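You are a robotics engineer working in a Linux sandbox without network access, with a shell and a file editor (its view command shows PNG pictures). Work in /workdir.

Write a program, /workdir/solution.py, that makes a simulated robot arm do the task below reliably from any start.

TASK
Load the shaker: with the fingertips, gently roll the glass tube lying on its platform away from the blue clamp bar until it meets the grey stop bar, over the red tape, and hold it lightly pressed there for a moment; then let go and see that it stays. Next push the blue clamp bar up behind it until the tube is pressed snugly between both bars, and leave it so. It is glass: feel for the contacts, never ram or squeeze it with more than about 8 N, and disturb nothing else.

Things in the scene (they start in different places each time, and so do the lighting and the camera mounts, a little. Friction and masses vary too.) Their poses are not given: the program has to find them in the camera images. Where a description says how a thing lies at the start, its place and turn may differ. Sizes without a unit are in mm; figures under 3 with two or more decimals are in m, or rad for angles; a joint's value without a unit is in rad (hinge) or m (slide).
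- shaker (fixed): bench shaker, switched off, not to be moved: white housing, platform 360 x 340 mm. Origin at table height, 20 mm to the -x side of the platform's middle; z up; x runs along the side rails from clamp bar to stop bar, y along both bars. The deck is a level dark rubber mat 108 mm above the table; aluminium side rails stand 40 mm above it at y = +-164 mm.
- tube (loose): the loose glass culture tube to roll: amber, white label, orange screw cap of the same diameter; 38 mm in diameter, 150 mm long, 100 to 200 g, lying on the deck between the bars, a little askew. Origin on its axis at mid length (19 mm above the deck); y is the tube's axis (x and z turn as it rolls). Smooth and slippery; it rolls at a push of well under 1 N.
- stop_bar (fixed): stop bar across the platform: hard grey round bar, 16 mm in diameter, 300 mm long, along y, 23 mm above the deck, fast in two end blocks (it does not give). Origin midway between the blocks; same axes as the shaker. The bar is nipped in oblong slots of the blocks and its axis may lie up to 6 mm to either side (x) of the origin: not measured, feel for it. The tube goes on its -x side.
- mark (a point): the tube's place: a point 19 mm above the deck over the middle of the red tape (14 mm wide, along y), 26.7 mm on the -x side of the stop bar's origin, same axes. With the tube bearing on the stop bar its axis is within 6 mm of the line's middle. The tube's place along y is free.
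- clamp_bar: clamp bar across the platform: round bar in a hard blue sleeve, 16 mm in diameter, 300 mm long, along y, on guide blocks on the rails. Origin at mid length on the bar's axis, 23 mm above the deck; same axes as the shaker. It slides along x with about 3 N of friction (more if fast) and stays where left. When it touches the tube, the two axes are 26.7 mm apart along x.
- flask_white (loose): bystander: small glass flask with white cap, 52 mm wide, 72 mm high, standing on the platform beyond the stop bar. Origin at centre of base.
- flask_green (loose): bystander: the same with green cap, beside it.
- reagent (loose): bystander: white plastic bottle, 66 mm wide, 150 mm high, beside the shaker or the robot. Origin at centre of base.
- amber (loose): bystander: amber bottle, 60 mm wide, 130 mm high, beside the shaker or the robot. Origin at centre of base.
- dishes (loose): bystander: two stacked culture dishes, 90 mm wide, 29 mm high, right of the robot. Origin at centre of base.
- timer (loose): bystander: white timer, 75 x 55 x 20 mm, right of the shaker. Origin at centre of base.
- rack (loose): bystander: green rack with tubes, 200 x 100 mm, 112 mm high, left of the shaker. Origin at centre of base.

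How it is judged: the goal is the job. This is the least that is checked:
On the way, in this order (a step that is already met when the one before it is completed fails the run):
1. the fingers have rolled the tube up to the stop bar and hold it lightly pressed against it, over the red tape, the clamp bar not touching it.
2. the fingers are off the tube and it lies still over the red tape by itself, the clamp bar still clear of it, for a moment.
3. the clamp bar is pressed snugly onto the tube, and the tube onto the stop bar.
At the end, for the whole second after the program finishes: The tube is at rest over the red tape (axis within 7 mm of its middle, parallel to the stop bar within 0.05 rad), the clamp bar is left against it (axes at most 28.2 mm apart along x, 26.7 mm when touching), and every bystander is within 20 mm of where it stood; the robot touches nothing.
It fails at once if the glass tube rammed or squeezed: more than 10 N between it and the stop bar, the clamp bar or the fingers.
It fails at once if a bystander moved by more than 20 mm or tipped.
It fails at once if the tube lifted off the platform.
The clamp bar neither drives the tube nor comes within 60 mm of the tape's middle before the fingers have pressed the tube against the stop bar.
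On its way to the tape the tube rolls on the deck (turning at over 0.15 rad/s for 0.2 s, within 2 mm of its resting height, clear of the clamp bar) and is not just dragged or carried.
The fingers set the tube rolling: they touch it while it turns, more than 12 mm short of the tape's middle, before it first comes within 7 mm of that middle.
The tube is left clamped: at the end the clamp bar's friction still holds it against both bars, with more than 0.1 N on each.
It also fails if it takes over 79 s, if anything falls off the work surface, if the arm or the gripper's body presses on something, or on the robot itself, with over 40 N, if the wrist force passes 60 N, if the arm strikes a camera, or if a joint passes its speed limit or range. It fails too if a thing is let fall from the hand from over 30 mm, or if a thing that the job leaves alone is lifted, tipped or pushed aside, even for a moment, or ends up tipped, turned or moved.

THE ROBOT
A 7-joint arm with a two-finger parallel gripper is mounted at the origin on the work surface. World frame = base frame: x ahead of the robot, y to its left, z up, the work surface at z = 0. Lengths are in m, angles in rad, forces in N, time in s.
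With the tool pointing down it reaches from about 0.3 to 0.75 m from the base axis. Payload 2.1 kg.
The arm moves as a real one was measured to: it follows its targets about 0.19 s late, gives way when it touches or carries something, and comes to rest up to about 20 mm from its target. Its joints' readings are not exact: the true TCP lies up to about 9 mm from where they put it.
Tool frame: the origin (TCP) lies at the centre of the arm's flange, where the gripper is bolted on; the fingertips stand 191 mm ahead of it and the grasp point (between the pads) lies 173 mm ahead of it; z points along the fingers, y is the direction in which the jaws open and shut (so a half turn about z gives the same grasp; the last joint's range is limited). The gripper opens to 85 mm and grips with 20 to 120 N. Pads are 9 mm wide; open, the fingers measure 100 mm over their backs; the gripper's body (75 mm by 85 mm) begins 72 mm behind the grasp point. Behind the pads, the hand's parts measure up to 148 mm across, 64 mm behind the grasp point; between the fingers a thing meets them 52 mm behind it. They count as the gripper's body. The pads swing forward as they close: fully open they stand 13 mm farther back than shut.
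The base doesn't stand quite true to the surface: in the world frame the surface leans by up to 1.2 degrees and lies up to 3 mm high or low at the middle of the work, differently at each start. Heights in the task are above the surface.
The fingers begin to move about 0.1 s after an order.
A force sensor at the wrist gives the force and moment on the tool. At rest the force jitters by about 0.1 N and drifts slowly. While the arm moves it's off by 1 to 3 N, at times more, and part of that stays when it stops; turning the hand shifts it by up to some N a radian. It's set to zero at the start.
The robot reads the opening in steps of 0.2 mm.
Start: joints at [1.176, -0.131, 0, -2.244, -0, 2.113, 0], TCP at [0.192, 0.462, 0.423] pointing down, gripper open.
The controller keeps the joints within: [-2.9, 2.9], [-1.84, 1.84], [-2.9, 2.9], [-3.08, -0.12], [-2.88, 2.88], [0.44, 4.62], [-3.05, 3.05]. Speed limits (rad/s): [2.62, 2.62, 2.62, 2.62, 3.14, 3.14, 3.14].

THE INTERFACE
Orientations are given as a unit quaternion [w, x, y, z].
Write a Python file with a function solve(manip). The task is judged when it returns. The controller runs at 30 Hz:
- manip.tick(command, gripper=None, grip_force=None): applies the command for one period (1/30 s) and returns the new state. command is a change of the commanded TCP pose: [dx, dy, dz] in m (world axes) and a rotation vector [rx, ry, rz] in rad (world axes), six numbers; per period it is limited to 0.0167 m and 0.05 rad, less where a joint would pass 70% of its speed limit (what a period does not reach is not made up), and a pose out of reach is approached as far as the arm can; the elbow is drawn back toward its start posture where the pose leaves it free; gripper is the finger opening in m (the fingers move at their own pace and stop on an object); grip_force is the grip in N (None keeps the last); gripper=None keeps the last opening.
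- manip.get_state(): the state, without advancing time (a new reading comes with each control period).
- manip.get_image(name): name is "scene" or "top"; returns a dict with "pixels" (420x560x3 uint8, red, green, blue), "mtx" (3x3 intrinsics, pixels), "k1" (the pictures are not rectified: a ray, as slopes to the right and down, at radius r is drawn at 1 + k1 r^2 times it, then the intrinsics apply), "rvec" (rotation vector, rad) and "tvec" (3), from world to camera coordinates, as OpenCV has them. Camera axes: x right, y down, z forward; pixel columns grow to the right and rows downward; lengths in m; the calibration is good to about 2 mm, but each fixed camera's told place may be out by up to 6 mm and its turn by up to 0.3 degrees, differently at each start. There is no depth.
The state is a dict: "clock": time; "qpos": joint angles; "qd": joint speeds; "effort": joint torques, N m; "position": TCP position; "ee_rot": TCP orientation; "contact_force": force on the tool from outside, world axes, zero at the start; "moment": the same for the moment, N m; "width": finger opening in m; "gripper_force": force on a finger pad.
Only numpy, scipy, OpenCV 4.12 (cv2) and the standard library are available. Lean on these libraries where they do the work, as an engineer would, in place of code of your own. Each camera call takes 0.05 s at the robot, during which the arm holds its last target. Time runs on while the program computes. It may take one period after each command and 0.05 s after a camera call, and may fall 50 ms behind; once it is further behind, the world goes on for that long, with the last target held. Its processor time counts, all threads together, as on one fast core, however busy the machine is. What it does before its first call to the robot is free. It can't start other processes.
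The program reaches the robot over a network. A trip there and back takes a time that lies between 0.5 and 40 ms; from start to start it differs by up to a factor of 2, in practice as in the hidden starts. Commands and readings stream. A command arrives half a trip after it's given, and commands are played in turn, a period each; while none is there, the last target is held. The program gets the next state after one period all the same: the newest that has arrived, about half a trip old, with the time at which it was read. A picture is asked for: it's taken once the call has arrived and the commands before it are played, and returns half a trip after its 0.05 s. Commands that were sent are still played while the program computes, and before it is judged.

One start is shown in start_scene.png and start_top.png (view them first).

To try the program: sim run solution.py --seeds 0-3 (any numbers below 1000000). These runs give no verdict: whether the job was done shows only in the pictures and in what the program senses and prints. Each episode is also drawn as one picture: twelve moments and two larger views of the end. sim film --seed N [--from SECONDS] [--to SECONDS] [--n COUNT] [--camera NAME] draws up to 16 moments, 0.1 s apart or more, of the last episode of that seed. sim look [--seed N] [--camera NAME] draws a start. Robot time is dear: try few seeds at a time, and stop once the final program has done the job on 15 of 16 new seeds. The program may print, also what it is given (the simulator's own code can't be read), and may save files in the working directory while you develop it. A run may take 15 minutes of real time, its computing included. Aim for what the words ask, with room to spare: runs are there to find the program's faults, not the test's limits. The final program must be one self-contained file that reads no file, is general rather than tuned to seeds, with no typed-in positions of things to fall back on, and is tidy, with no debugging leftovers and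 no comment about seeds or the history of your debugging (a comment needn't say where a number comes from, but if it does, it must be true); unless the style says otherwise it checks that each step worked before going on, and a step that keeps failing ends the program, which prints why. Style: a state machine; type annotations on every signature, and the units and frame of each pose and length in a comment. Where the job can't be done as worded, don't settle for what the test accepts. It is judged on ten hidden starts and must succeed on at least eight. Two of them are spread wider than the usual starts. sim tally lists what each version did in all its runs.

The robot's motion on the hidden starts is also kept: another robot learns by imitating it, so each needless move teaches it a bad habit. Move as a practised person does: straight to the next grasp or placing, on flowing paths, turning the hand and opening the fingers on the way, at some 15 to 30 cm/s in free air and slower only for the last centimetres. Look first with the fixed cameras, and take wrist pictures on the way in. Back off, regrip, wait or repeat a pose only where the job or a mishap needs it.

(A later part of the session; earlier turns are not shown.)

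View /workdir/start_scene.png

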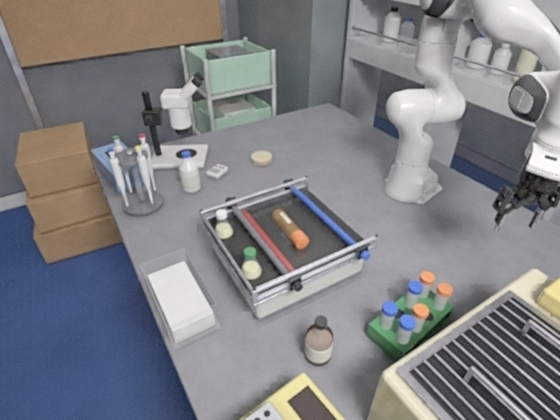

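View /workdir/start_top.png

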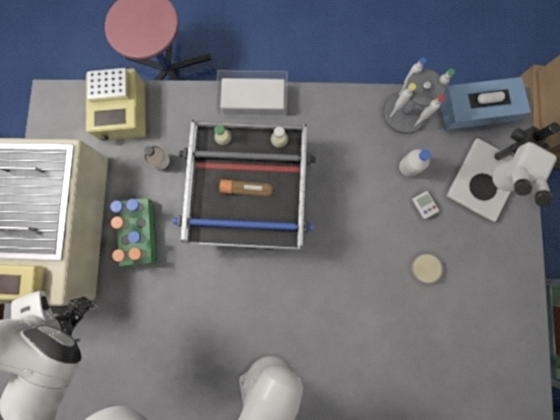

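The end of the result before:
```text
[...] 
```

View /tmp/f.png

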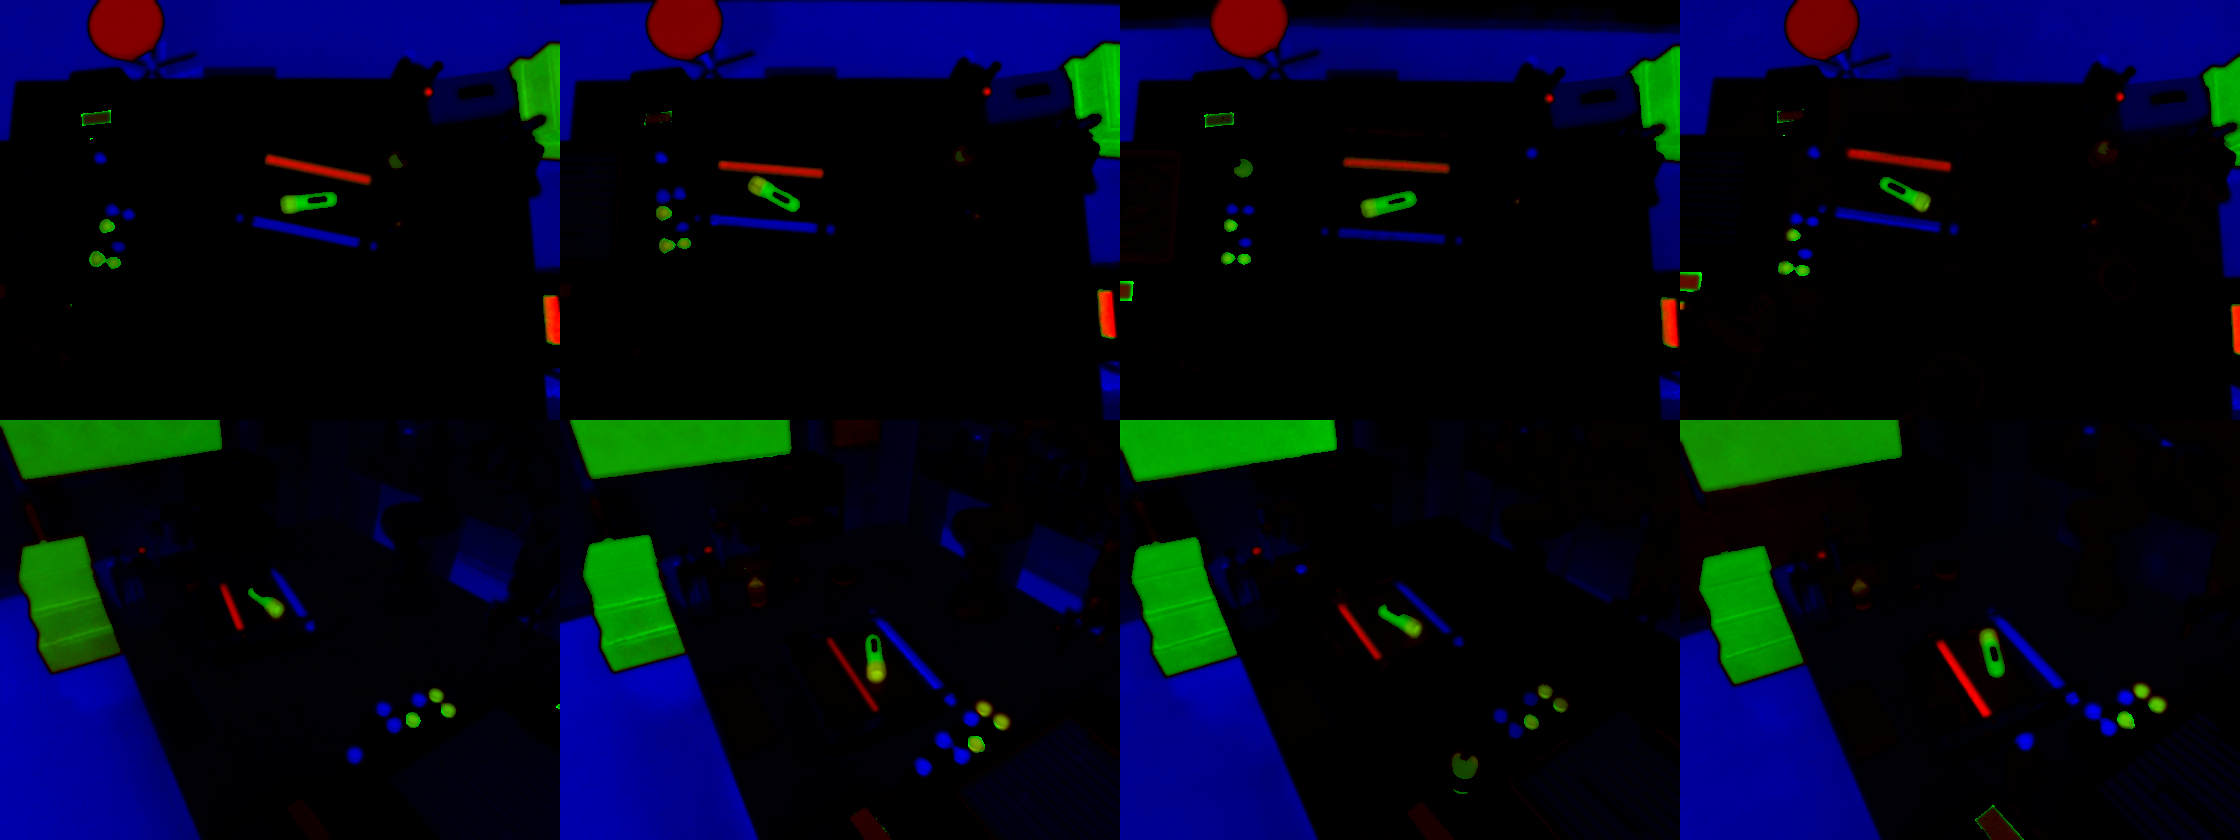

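```bash
cd /workdir; cat > vis.py <<'E'
from __future__ import annotations
from dataclasses import dataclass
import cv2, numpy as np
DECK_Z=0.108; TUBE_R=0.019; BAR_Z=DECK_Z+0.023; TUBE_Z=DECK_Z+TUBE_R

@dataclass
class Strip:
    centre: np.ndarray
    yaw: float
    length: float
    width: float

def on_plane(picture, pixels, z):
    rays = cv2.undistortPoints(pixels.reshape(-1,1,2).astype(np.float64), picture["mtx"], np.array([picture["k1"],0,0,0.])).reshape(-1,2)
    rot = cv2.Rodrigues(np.asarray(picture["rvec"],float))[0]
    eye = -rot.T @ np.asarray(picture["tvec"])
    rays = np.c_[rays, np.ones(len(rays))] @ rot
    return eye[:2] + rays[:,:2]*((z-eye[2])/rays[:,2:])

def masks(picture):
    r,g,b = cv2.split(cv2.GaussianBlur(picture["pixels"].astype(np.float32),(0,0),0.7))
    s=r+g+b+30
    return dict(blue=(b-np.maximum(r,g))/s>0.04, red=(r-g-np.abs(g-b))/s>0.04,
       amber=((g-b)/s>0.04)&((r-g)/s>0.04))

def strips(picture, mask, z):
    out=[]
    for c in cv2.findContours(mask.astype(np.uint8), cv2.RETR_EXTERNAL, cv2.CHAIN_APPROX_NONE)[0]:
        if not 40<cv2.contourArea(c)<4000: continue
        hull=cv2.convexHull(on_plane(picture,c,z).astype(np.float32)*1000)
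        m=cv2.moments(hull)
        val,vec=np.linalg.eigh(np.array([[m['mu20'],m['mu11']],[m['mu11'],m['mu02']]])/m['m00'])
        w,l=np.sqrt(12*val)/1000
        out.append(Strip(np.array([m['m10'],m['m01']])/m['m00']/1000, float(np.arctan(vec[1,0]/vec[0,0])), l,w))
    return out
if __name__=="__main__":
    import pickle
    for i in range(8):
        d=pickle.load(open(f'data/s{i}.pkl','rb'))
        for k,z,lo,hi in (('red',DECK_Z,.2,.4),('blue',BAR_Z,.2,.4),('amber',TUBE_Z,.11,.2)):
            for n in ('top','scene'):
                for s in strips(d[n],masks(d[n])[k],z):
                    if lo<s.length<hi and s.width<.07: print(i,k,n,np.round(s.centre*1000,1),round(np.degrees(s.yaw),1),round(s.length*1000),round(s.width*1000))
E
python3 vis.py
```

```text
0 red top [ 621.  -154.3] -12.5 311 31
0 red scene [ 600.8 -185.4] -12.3 253 26
0 blue top [ 436.2 -111.2] -12.3 302 31
0 blue scene [ 419.1 -128.6] -11.8 279 36
0 blue scene [ 906.3 -561.7] -5.1 233 51
0 amber top [ 521.4 -123.5] 6.6 150 44
0 amber scene [ 507.5 -118.9] 5.7 156 45
1 red top [614.7 163.6] 11.2 307 29
1 red scene [621.4 147.6] 11.2 279 18
1 blue top [426.8 126.1] 11.2 300 31
1 blue scene [439.3 116.1] 11.0 297 40
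1 blue scene [ 917.7 -513. ] -3.9 287 51
1 amber top [515.8 146.4] 21.9 152 46
1 amber scene [525.7 143.8] 21.2 149 58
2 red top [ 622.8 -133.6] -10.6 309 33
2 red scene [ 611.3 -143.7] -10.2 256 30
2 blue top [436.9 -96.9] -10.4 303 31
2 blue scene [434.4 -95. ] -10.0 281 37
2 blue scene [ 911.6 -513.7] -4.1 255 53
2 amber top [ 505.4 -164. ] -4.1 150 45
2 amber scene [ 506.3 -132.8] -4.8 162 46
3 red top [637.3  39.3] 2.1 307 34
3 red scene [632.7  25.7] 2.0 286 27
3 blue top [449.2  36. ] 1.9 301 30
3 blue top [ 478.  -802.3] 83.9 294 61
3 blue scene [454.7  34.4] 2.3 296 40
3 blue scene [ 913.7 -571.1] -4.3 231 53
3 amber top [544.4  48. ] -37.1 150 41
3 amber scene [544.9  51.5] -36.0 176 42
4 red top [620.6 100.2] -10.8 313 33
4 red scene [613.3  70.9] -10.9 286 29
4 blue top [432.9 135.3] -11.0 301 31
4 blue scene [425.6 114.7] -11.1 301 33
4 blue scene [ 914.9 -552.3] -4.3 277 57
4 blue scene [ 1172.6 -2079.1] 3.9 319 24
4 amber top [543.  135.4] -28.1 151 47
4 amber scene [543.  132.3] -27.0 161 35
5 red top [615.3 163.7] -5.9 306 28
5 red scene [608.9 143.2] -5.1 279 18
5 blue top [450.9 184. ] -5.5 303 31
5 blue scene [448.4 165. ] -4.4 303 37
5 amber top [535.8 150.5] -29.4 148 43
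5 amber scene [535.  145.4] -30.5 165 39
6 red top [639.9 -32. ] -2.9 307 27
6 red scene [641.3 -61.6] -3.5 282 27
6 blue top [429.4 -19.6] -2.9 299 27
6 blue scene [432.1 -36.2] -3.0 291 34
6 blue scene [ 921.  -584.3] -6.9 211 50
6 amber top [521.9 -10.7] 13.9 147 46
6 amber scene [526.8 -12.5] 11.7 151 51
7 red top [642.9 167.9] -6.9 311 31
7 red scene [631.3 144.9] -6.8 287 28
7 blue top [458.4 188.2] -6.9 304 32
7 blue top [ 474.1 -789. ] 84.4 288 53
7 blue scene [451.2 173.9] -6.4 307 39
7 blue scene [ 909.1 -560.6] -6.9 218 51
7 blue scene [-1983.6 -1080. ] -51.1 221 64
7 amber top [536.7 140.4] -26.5 149 42
7 amber scene [530.2 137.2] -26.2 167 40
```

```bash
cd /workdir; cat > exp1.py <<'E'
import sys; sys.path.insert(0,'/workdir')
import numpy as np, pickle
from scipy.spatial.transform import Rotation as Rot
E
sed -n '2,/^if __name__/p' vis.py | grep -v '^if __name__' >> exp1.py
cat >> exp1.py <<'E'
def down(yaw): return Rot.from_euler('z',yaw)*Rot.from_euler('x',np.pi)
L=0.1845
def solve(manip):
    top=manip.get_image('top'); m=masks(top)
    f=lambda k,z,lo,hi:[s for s in strips(top,m[k],z) if lo<s.length<hi and s.width<.056 and abs(s.centre[1])<.4][0]
    tape,bar,tube=f('red',DECK_Z,.25,.4),f('blue',BAR_Z,.25,.4),f('amber',TUBE_Z,.11,.2)
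    yaw=(tape.yaw+bar.yaw)/2; ex=np.array([np.cos(yaw),np.sin(yaw),0]); n=np.array([np.cos(tube.yaw),np.sin(tube.yaw),0])
    s=manip.get_state(); log=[]; pics=[]
    def pose(s):
        R=Rot.from_quat(s['ee_rot'],scalar_first=True); return s['position']+R.apply([0,0,L]),R
    p0,R0=pose(s); y0=np.arctan2(*R0.apply([1,0,0])[[1,0]])
    C=dict(p=s['position'].copy(),R=R0,b=np.zeros(3),br=np.zeros(3),s=s,h=[(p0,y0)]*7)
    def step(p,y,tag,gain=(1,1,1),k=0.05):
        tip,R=pose(C['s']); pr,yr=C['h'][-7]
        e=pr-tip; e=e-(1-gain[0])*ex*(e@ex)
        C['b']+=k*e; C['br']+=k*(down(yr)*R.inv()).as_rotvec()
        C['h'].append((p.copy(),y))
        Rc=Rot.from_rotvec(C['br'])*down(y); pc=p+C['b']-Rc.apply([0,0,L])
        C['s']=manip.tick(np.r_[pc-C['p'],(Rc*C['R'].inv()).as_rotvec()],gripper=0.06)
        C['p'],C['R']=pc,Rc
        s=C['s']; tip,R=pose(s)
        log.append(dict(s,tag=tag,ref=p.copy(),yaw=y,b=C['b'].copy(),br=C['br'].copy(),tip=tip,re=(R*down(y).inv()).as_rotvec()))
        return s['contact_force']
    def snap(): pics.append((C['s'],manip.get_image('top'),manip.get_image('scene')))
    ss=lambda t:t*t*(3-2*t)
    g=np.r_[tube.centre,0.165]-n*0.042
    try:
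        N=85
        for i in range(1,N+1):
            t=ss(i/N); c1=np.r_[g[:2],0.25]
            step((1-t)**3*p0+3*t*(1-t)**2*(p0+c1)/2+3*t*t*(1-t)*c1+t**3*g,y0+(tube.yaw-y0)*ss(min(1,i/N*1.15)),0)
        for i in range(20): F=step(g,tube.yaw,1)
        snap()
        p=g.copy(); F0=F
        while p[2]>0.085:
            p[2]-=(0.04 if p[2]>0.13 else 0.015)/30; F=step(p,tube.yaw,2)
            if p[2]>0.13 and F[2]-F0[2]<4 and p[2]<0.135: F0=F
            if F[2]-F0[2]>5: break
        z=pose(C['s'])[0][2]; print('deck',z)
        z0=p[2]
        for i in range(20): p[2]=z0+(z+0.010-z0)*ss((i+1)/20); step(p,tube.yaw,3)
        snap()
        u=lambda q:(q[:2]-tape.centre)@ex[:2]
        u0=u(p); u1=-0.0235-0.02; y=tube.yaw
        while u(p)<u1:
            y=tube.yaw+(yaw-tube.yaw)*ss((u(p)-u0)/(u1-u0))
            d=(y+tube.yaw)/2
            p+=np.array([np.cos(d),np.sin(d),0])*0.035/30; F=step(p,y,4)
            if np.linalg.norm(F[:2]-F0[:2])>6: print('abort');return
        snap()
        Fs=[]
        while u(p)<0.01:
            p+=ex*0.008/30; F=step(p,yaw,5,gain=(0,1,1)); Fs.append(F@ex)
            if len(Fs)>12 and Fs[-1]<np.median(Fs[6:])-4: break
        for i in range(30): step(p,yaw,6,gain=(0,1,1))
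        uc=u(pose(C['s'])[0]); print('contact',uc)
        snap()
        for i in range(45): p-=ex*0.02/30; step(p,yaw,7,gain=(0,1,1))
        a=p.copy(); b=p+ex*((bar.centre-tape.centre)@ex[:2]-0.03-u(p))
        for i in range(1,51):
            t=ss(i/50); up=np.array([0,0,.09]); p=(1-t)**3*a+3*t*(1-t)**2*(a+up)+3*t*t*(1-t)*(b+up)+t**3*b; step(p,yaw,8)
        snap()
        while u(p)<uc-0.0157-0.012: p+=ex*0.05/30; step(p,yaw,9)
        Fs=[]
        while u(p)<uc+0.01:
            p+=ex*0.008/30; F=step(p,yaw,10,gain=(0,1,1)); Fs.append(F@ex)
            if len(Fs)>18 and Fs[-1]<np.median(Fs[10:])-4: break
        for i in range(20): step(p,yaw,11,gain=(0,1,1))
        print('clamp',u(pose(C['s'])[0]))
        for i in range(40): p-=ex*0.025/30; step(p,yaw,12,gain=(0,1,1))
        for i in range(30): p[2]+=.002; step(p,yaw,13)
        snap()
    finally:
        pickle.dump(dict(log=log,pics=pics,yaw=yaw,tape=tape.centre),open('data/exp.pkl','wb'))
E
time sim run exp1.py --seeds 3
```

```text
seed 3: ran (28.84 s)
  peaks (forces smoothed over 0.04 s; joint_speed as a share of its limit): {'wrist_N': 11.45, 'joint_speed': 0.31}
  printed:
    deck 0.1127308082804182
    contact -0.024515845984001954
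    clamp -0.04112739047844411
seed 3 drawn, picture: /workdir/pics/film_9_3.png
1 run

real	0m59.257s
user	0m0.059s
sys	0m0.012s
```

View /workdir/pics/film_9_3.png

```bash
cd /workdir; python3 -c "import matplotlib; print(matplotlib.__version__)"; cat > plot.py <<'E'
import cv2,numpy as np
def plot(t,panels,fn,tags=None,W=1800,H=190):
    out=[]
    cols=[(0,0,220),(0,150,0),(220,0,0),(0,0,0),(200,0,200),(0,160,200)]
    for name,Y,*lim in panels:
        Y=np.asarray(Y,float).reshape(len(t),-1); im=np.full((H,W,3),255,np.uint8)
        lo,hi=lim if lim else (np.nanmin(Y),np.nanmax(Y)+1e-9)
        X=lambda a:(60+(a-t[0])/(t[-1]-t[0])*(W-70))
        Yp=lambda a:np.clip(H-12-(a-lo)/(hi-lo)*(H-24),0,H)
        st=min((s for s in [m*10.**e for e in range(-4,4) for m in (1,2,5)] if (hi-lo)/s<=9))
        for v in np.arange(np.ceil(lo/st)*st,hi+1e-9,st):
            cv2.line(im,(60,int(Yp(v))),(W,int(Yp(v))),(225,)*3); cv2.putText(im,f'{v:.3g}',(2,int(Yp(v))+4),0,.4,(0,0,0))
        for v in range(int(np.ceil(t[0])),int(t[-1])+1):
            cv2.line(im,(int(X(v)),0),(int(X(v)),H),(235,)*3); cv2.putText(im,str(v),(int(X(v)),H-1),0,.35,(0,0,0))
        if tags is not None:
            for i in range(1,len(t)):
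                if tags[i]!=tags[i-1]: cv2.line(im,(int(X(t[i])),0),(int(X(t[i])),H),(120,180,255)); cv2.putText(im,str(tags[i]),(int(X(t[i]))+2,24),0,.35,(0,90,200))
        for k in range(Y.shape[1]): cv2.polylines(im,[np.c_[X(t),Yp(Y[:,k])].astype(np.int32)],False,cols[k],1,cv2.LINE_AA)
        cv2.putText(im,name,(70,12),0,.5,(0,0,0)); cv2.line(im,(0,H-1),(W,H-1),(0,0,0)); out.append(im)
    cv2.imwrite(fn,np.vstack(out))
E
cat > /tmp/p.py <<'E'
import sys; sys.path.insert(0,'/workdir')
from plot import *; import pickle
from scipy.spatial.transform import Rotation as Rot
d=pickle.load(open('data/exp.pkl','rb')); L=d['log']; g=lambda k:np.array([l[k] for l in L])
R=Rot.from_euler('z',d['yaw']).as_matrix(); o=np.r_[d['tape'],0.108]
t=g('clock'); tip=(g('tip')-o)@R*1e3; ref=(g('ref')-o)@R*1e3
err=tip-np.r_[ref[:1].repeat(6,0),ref[:-6]]
plot(t,[('tip',tip,-230,80),('err',err,-20,20),('bias',g('b')@R*1e3),('vel',np.gradient(tip,t,axis=0),-40,60),('F',g('contact_force')@R),('M/0.18',g('moment')@R/.18),('rot err deg',np.degrees(g('re')),-3,3),('qd',g('qd')[:,[0,1,2,3,4,5]],-.06,.06)],'/tmp/p.png',g('tag'))
ims=[np.vstack([cv2.resize(p[1]['pixels'][110:270,170:330,::-1],None,fx=2.4,fy=2.4,interpolation=2),cv2.resize(p[2]['pixels'][130:290,210:370,::-1],None,fx=2.4,fy=2.4,interpolation=2)]) for p in d['pics']]
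cv2.imwrite('/tmp/q.png',np.hstack(ims))
E
python3 /tmp/p.py
```

View /tmp/p.png

View /tmp/q.png

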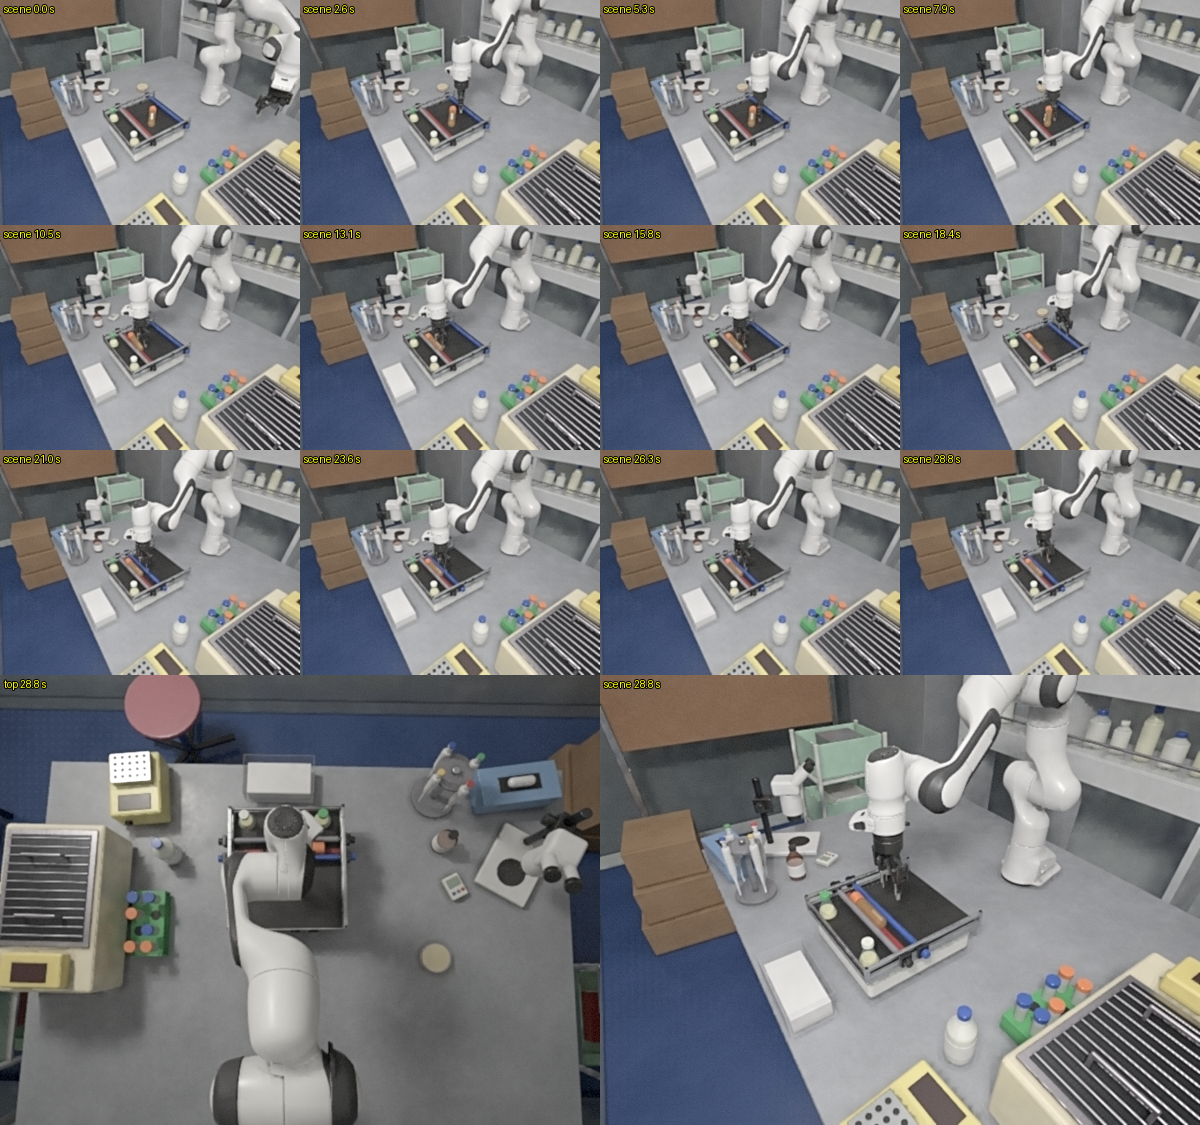

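```text
Traceback (most recent call last):
  File "<string>", line 1, in <module>
    import matplotlib; print(matplotlib.__version__)
    ^^^^^^^^^^^^^^^^^
ModuleNotFoundError: No module named 'matplotlib'
```

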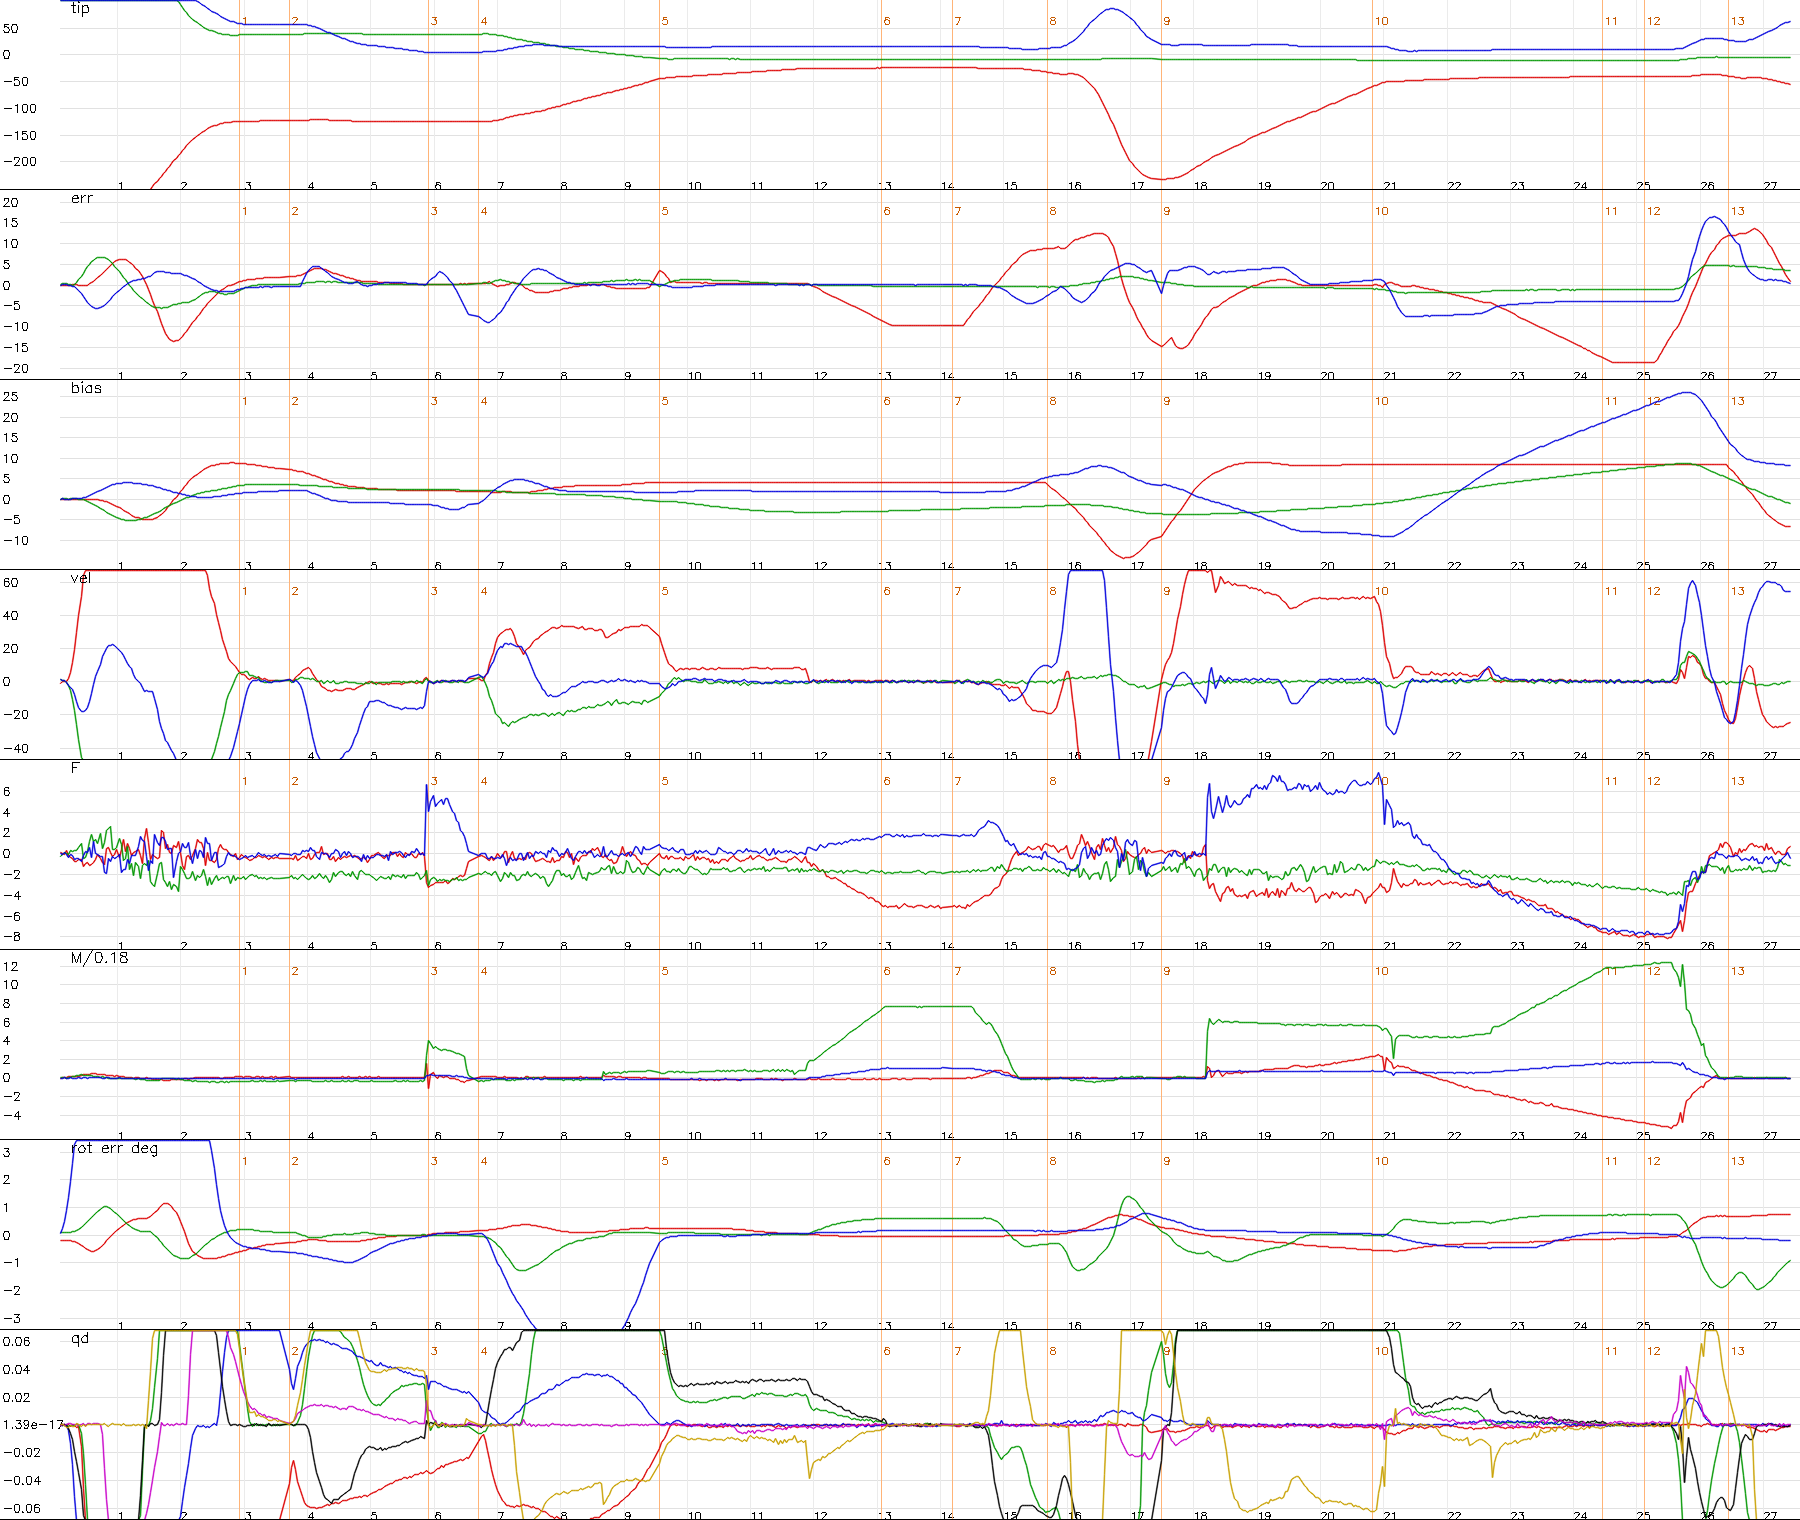

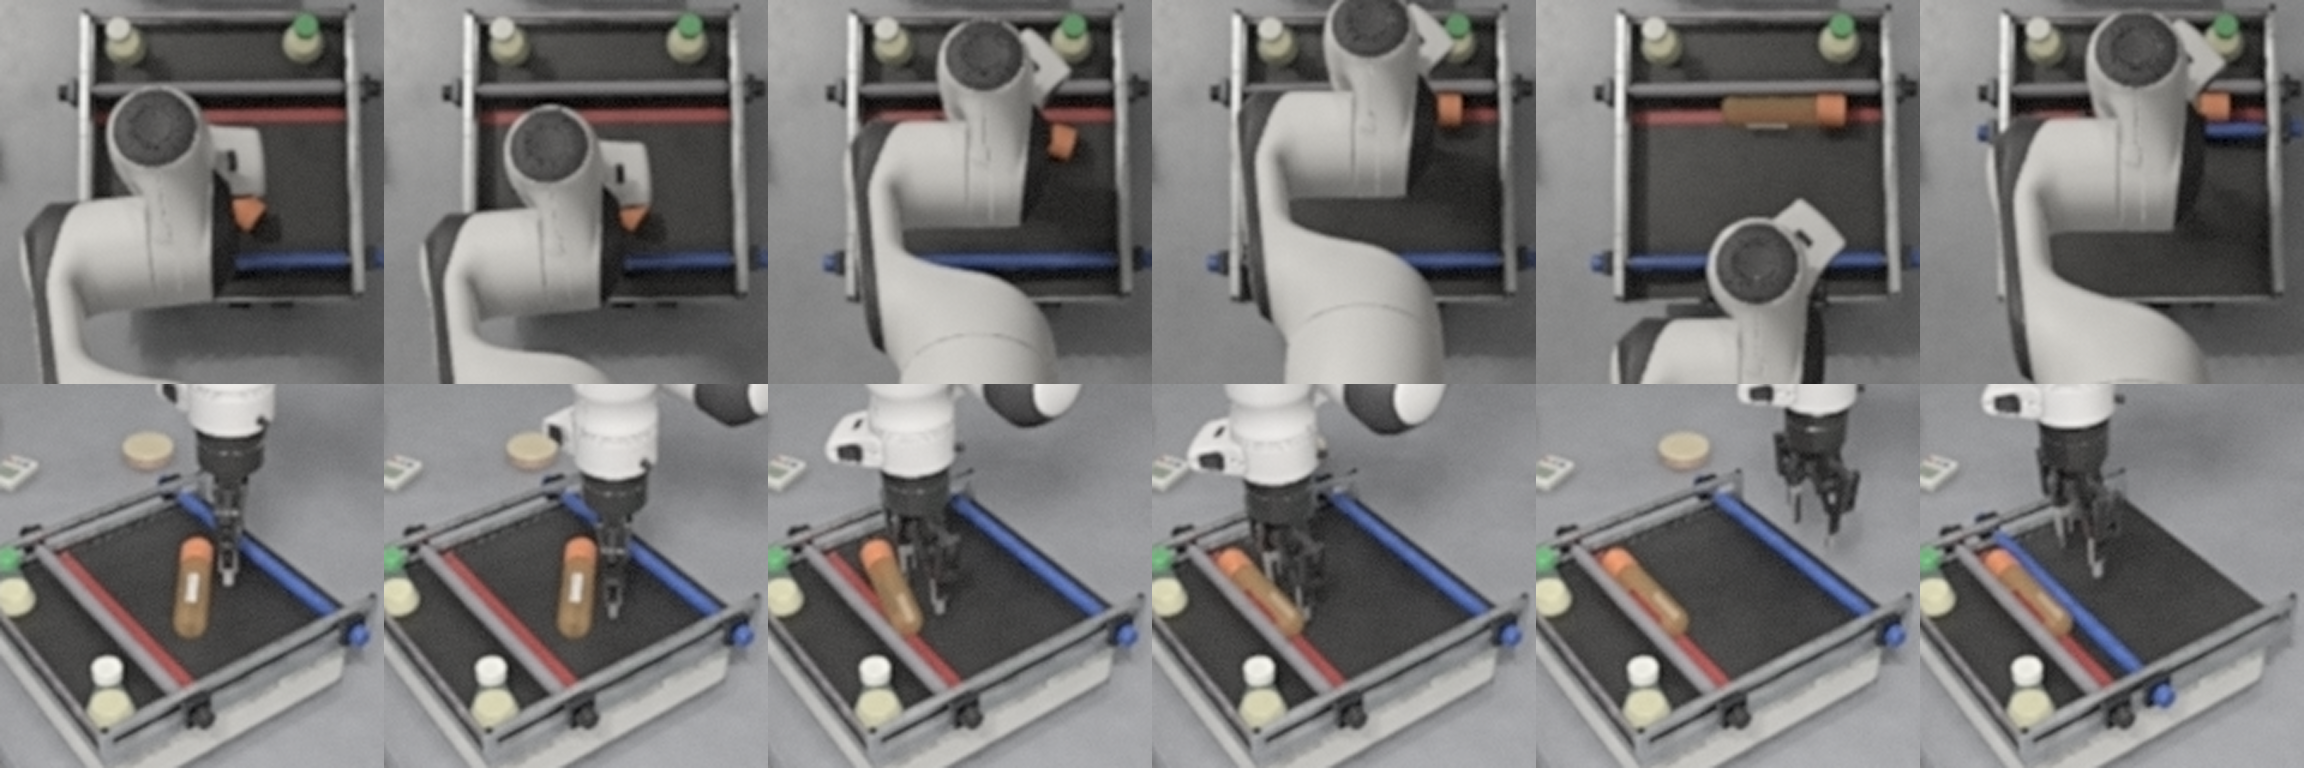

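```bash
cd /workdir; mkdir -p looks; for s in $(seq 8 55); do f=$(sim look --seed $s --camera top | awk '{print $2}'); mv $f looks/t$s.png; done
cat > /tmp/s.py <<'E'
import sys; sys.path.insert(0,'/workdir')
from vis import *; import pickle
ref=pickle.load(open('data/s0.pkl','rb'))['top']
for i in range(56):
    top=pickle.load(open(f'data/s{i}.pkl','rb'))['top'] if i<8 else dict(ref,pixels=cv2.imread(f'looks/t{i}.png')[...,::-1].copy())
    m=masks(top)
    f=lambda k,z,lo,hi:[s for s in strips(top,m[k],z) if lo<s.length<hi and s.width<.056 and abs(s.centre[1])<.4]
    A=f('red',DECK_Z,.25,.4),f('blue',BAR_Z,.25,.4),f('amber',TUBE_Z,.11,.2)
    if [len(a) for a in A]!=[1,1,1]: print(i,A); continue
    tape,bar,tube=[a[0] for a in A]; y=(tape.yaw+bar.yaw)/2; R=np.array([[np.cos(y),np.sin(y)],[-np.sin(y),np.cos(y)]])
    u,v=R@(tube.centre-tape.centre)*1e3; th=tube.yaw-y; ub=(R@(bar.centre-tape.centre))[0]*1e3
    uc=19-19*np.cos(th)-70*abs(np.sin(th)); vf=v+(uc-u)*np.tan(th)+np.sign(th)*70*(1-np.cos(th))
    print(i,np.round(tape.centre,2),'yaw %.0f bar %.0f tube u %.0f v %.0f th %.0f  vf %.0f len %.0f w %.0f'%(np.degrees(y),ub,u,v,np.degrees(th),vf,tube.length*1e3,tube.width*1e3),'***' if abs(vf)>68 else '')
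E
python3 /tmp/s.py
python3 - <<'E'
import pickle,numpy as np
d=pickle.load(open('/workdir/data/exp.pkl','rb')); L=d['log']; g=lambda k:np.array([l[k] for l in L])
from scipy.spatial.transform import Rotation as Rot
R=Rot.from_euler('z',d['yaw']).as_matrix(); F=g('contact_force')@R; M=g('moment')@R; tag=g('tag')
for T in ((5,6,7),(10,11,12)):
    k=np.isin(tag,T); print(np.polyfit(M[k,1],F[k,0],1), 1/np.polyfit(M[k,1],F[k,0],1)[0])
print(np.round(M[tag==4][:,1]/.28,2)); print(np.round(M[tag==1][:,1]/.28,2)); print(g('width')[-1],g('gripper_force').max())
E
```

```text
0 [ 0.62 -0.15] yaw -12 bar -190 tube u -104 v 9 th 19  vf 41 len 150 w 44 
1 [0.61 0.16] yaw 11 bar -192 tube u -100 v 2 th 11  vf 20 len 152 w 46 
2 [ 0.62 -0.13] yaw -10 bar -189 tube u -110 v -51 th 6  vf -39 len 150 w 45 
3 [0.64 0.04] yaw 2 bar -188 tube u -93 v 12 th -39  vf -47 len 150 w 41 
4 [0.62 0.1 ] yaw -11 bar -191 tube u -83 v 20 th -17  vf -3 len 151 w 47 
5 [0.62 0.16] yaw -6 bar -166 tube u -78 v -21 th -24  vf -49 len 148 w 43 
6 [ 0.64 -0.03] yaw -3 bar -211 tube u -119 v 15 th 17  vf 48 len 147 w 46 
7 [0.64 0.17] yaw -7 bar -186 tube u -102 v -40 th -20  vf -72 len 149 w 42 ***
8 [0.64 0.07] yaw 5 bar -200 tube u -97 v 27 th -3  vf 21 len 149 w 45 
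9 [ 0.68 -0.09] yaw 8 bar -192 tube u -89 v 63 th 52  vf 143 len 148 w 46 ***
10 [0.63 0.01] yaw -11 bar -179 tube u -70 v -13 th -4  vf -19 len 144 w 43 
11 [ 0.6  -0.08] yaw -12 bar -171 tube u -74 v -21 th -13  vf -37 len 144 w 44 
12 [0.64 0.1 ] yaw -9 bar -177 tube u -118 v -42 th -2  vf -47 len 146 w 44 
13 [0.62 0.  ] yaw -6 bar -165 tube u -85 v 31 th -12  vf 14 len 145 w 40 
14 ([], [Strip(centre=array([0.50979724, 0.06993023]), yaw=0.1307212441101384, length=np.float64(0.30028761776751955), width=np.float64(0.03187919345218621))], [Strip(centre=array([0.64168545, 0.08981518]), yaw=0.4063230678707895, length=np.float64(0.1461931302242891), width=np.float64(0.044923980614825734))])
15 [0.65 0.14] yaw -13 bar -180 tube u -58 v 43 th -22  vf 25 len 144 w 39 
16 ([], [Strip(centre=array([0.4598776, 0.0281633]), yaw=-0.05474194261572686, length=np.float64(0.2950289747826128), width=np.float64(0.030604256200792813))], [Strip(centre=array([0.57427104, 0.05376359]), yaw=0.37307255589521154, length=np.float64(0.142190986961275), width=np.float64(0.041836675707697946))])
17 [ 0.68 -0.1 ] yaw -5 bar -191 tube u -128 v 18 th 5  vf 28 len 142 w 39 
18 [0.7  0.04] yaw -12 bar -209 tube u -107 v 0 th 33  vf 58 len 147 w 47 
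19 [0.62 0.08] yaw -12 bar -173 tube u -71 v -46 th -4  vf -51 len 146 w 39 
20 [ 0.65 -0.11] yaw -0 bar -186 tube u -82 v -20 th -16  vf -41 len 145 w 44 
21 [0.61 0.1 ] yaw -10 bar -190 tube u -117 v -0 th 5  vf 10 len 147 w 40 
22 [ 0.67 -0.06] yaw 4 bar -188 tube u -84 v -18 th -3  vf -22 len 148 w 43 
23 [0.65 0.12] yaw -12 bar -193 tube u -94 v -57 th -14  vf -78 len 143 w 41 ***
24 [ 0.6  -0.15] yaw -2 bar -183 tube u -96 v -50 th 15  vf -26 len 148 w 43 
25 [ 0.65 -0.19] yaw -2 bar -176 tube u -61 v -9 th 14  vf 5 len 137 w 34 
26 [ 0.65 -0.05] yaw 3 bar -202 tube u -81 v 20 th -6  vf 13 len 147 w 44 
27 ([], [Strip(centre=array([0.48278533, 0.03883573]), yaw=-0.10949721222422557, length=np.float64(0.29240945841034516), width=np.float64(0.02945627066652305))], [Strip(centre=array([0.59400024, 0.03456672]), yaw=-0.8815732823590119, length=np.float64(0.1429394568868984), width=np.float64(0.04045715135886631))])
28 [ 0.61 -0.  ] yaw -13 bar -167 tube u -59 v -27 th 3  vf -24 len 143 w 42 
29 ([], [Strip(centre=array([ 0.44029465, -0.02195397]), yaw=-0.08926001320477306, length=np.float64(0.30191717997059764), width=np.float64(0.03021464277193583))], [Strip(centre=array([ 0.55573736, -0.01643899]), yaw=0.4355923580487948, length=np.float64(0.14894457160794505), width=np.float64(0.04588868842831205))])
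30 [ 0.61 -0.04] yaw 4 bar -195 tube u -72 v -34 th 12  vf -20 len 149 w 43 
31 [ 0.63 -0.06] yaw -3 bar -192 tube u -64 v 35 th 31  vf 62 len 143 w 43 
32 [0.66 0.11] yaw -4 bar -197 tube u -99 v -12 th 12  vf 7 len 150 w 45 
33 [0.65 0.07] yaw -8 bar -194 tube u -81 v -54 th 22  vf -26 len 150 w 45 
34 [0.64 0.17] yaw 2 bar -177 tube u -64 v 15 th -18  vf -2 len 145 w 40 
35 [0.62 0.08] yaw 12 bar -170 tube u -86 v -27 th 7  vf -17 len 143 w 43 
36 [ 0.65 -0.01] yaw -4 bar -202 tube u -101 v 33 th -1  vf 32 len 144 w 39 
37 [0.65 0.1 ] yaw 6 bar -190 tube u -77 v 55 th -23  vf 28 len 153 w 44 
38 [ 0.7  -0.13] yaw 1 bar -195 tube u -78 v -58 th -90  vf -4618 len 145 w 40 ***
39 ([], [Strip(centre=array([0.46878962, 0.09265455]), yaw=-0.08310711658504366, length=np.float64(0.2967511306377192), width=np.float64(0.029837939327045173))], [Strip(centre=array([0.60624999, 0.11431082]), yaw=-0.2836923584465426, length=np.float64(0.14604669697279737), width=np.float64(0.04243140080732191))])
40 ([], [Strip(centre=array([0.45873231, 0.01067156]), yaw=-0.18967378221875364, length=np.float64(0.2956243776744866), width=np.float64(0.02780370092967765))], [Strip(centre=array([ 0.57391207, -0.05863441]), yaw=0.06440250919781017, length=np.float64(0.1481175710588614), width=np.float64(0.04207880882580342))])
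41 ([], [Strip(centre=array([0.45967938, 0.01957065]), yaw=0.13389080282681975, length=np.float64(0.30016449848746546), width=np.float64(0.028927430777825766))], [Strip(centre=array([ 0.58175766, -0.00383231]), yaw=-0.5071214711056359, length=np.float64(0.13799346530935833), width=np.float64(0.03405667170153547))])
42 [ 0.7  -0.08] yaw 3 bar -178 tube u -91 v -26 th -2  vf -30 len 136 w 33 
43 [ 0.6  -0.15] yaw 7 bar -195 tube u -59 v -6 th -10  vf -15 len 153 w 46 
44 [ 0.67 -0.06] yaw 13 bar -177 tube u -78 v 4 th -15  vf -14 len 148 w 42 
45 [0.63 0.09] yaw 7 bar -186 tube u -98 v 13 th -8  vf 1 len 149 w 45 
46 [ 0.69 -0.16] yaw 3 bar -197 tube u -85 v -14 th 21  vf 14 len 144 w 44 
47 [ 0.67 -0.07] yaw -9 bar -213 tube u -93 v -36 th 38  vf 21 len 150 w 44 
48 [ 0.68 -0.07] yaw 3 bar -201 tube u -110 v 41 th 15  vf 68 len 151 w 45 ***
49 [ 0.63 -0.08] yaw 4 bar -200 tube u -58 v -2 th 3  vf 0 len 145 w 43 
50 ([], [Strip(centre=array([0.42878331, 0.05516372]), yaw=0.19947784180806574, length=np.float64(0.3040973248033015), width=np.float64(0.031529867282575993))], [Strip(centre=array([0.52963013, 0.10095868]), yaw=-0.328112412913258, length=np.float64(0.15380472271668907), width=np.float64(0.04234697950185076))])
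51 [ 0.64 -0.18] yaw -9 bar -195 tube u -93 v 42 th 25  vf 80 len 148 w 41 ***
52 [ 0.65 -0.04] yaw -13 bar -180 tube u -104 v -35 th 13  vf -14 len 149 w 43 
53 [0.69 0.04] yaw 12 bar -174 tube u -69 v -6 th -30  vf -37 len 148 w 46 
54 [ 0.63 -0.06] yaw 2 bar -167 tube u -80 v -28 th 21  vf -1 len 146 w 45 
55 [0.69 0.18] yaw -8 bar -186 tube u -71 v -6 th 5  vf 0 len 147 w 45 
[-3.7384728   0.06569623] -0.2674889061538054
[-3.73883086  0.31158831] -0.26746328934621055
[-0.22 -0.2  -0.23 -0.14 -0.15 -0.17 -0.13 -0.13 -0.14 -0.13 -0.14 -0.14
 -0.13 -0.16 -0.15 -0.15 -0.1  -0.16 -0.09 -0.13 -0.09 -0.07 -0.05 -0.01
 -0.04 -0.04 -0.   -0.04  0.01 -0.08 -0.04 -0.06 -0.06 -0.08 -0.08 -0.09
 -0.09 -0.12 -0.11 -0.13 -0.15 -0.12 -0.12 -0.13 -0.12 -0.15 -0.14 -0.13
 -0.14 -0.12 -0.14 -0.1  -0.09 -0.11 -0.08 -0.1  -0.12 -0.13 -0.1   0.47
  0.26  0.33  0.36  0.34  0.36  0.38  0.36  0.34  0.4   0.42  0.4   0.41
  0.42  0.43  0.46  0.42  0.41  0.45  0.43  0.45  0.49  0.48]
[-0.25 -0.25 -0.25 -0.27 -0.25 -0.24 -0.2  -0.24 -0.24 -0.27 -0.21 -0.24
 -0.21 -0.23 -0.22 -0.23 -0.23 -0.24 -0.2  -0.22]
0.05994700000000001 4.068549226212781
```

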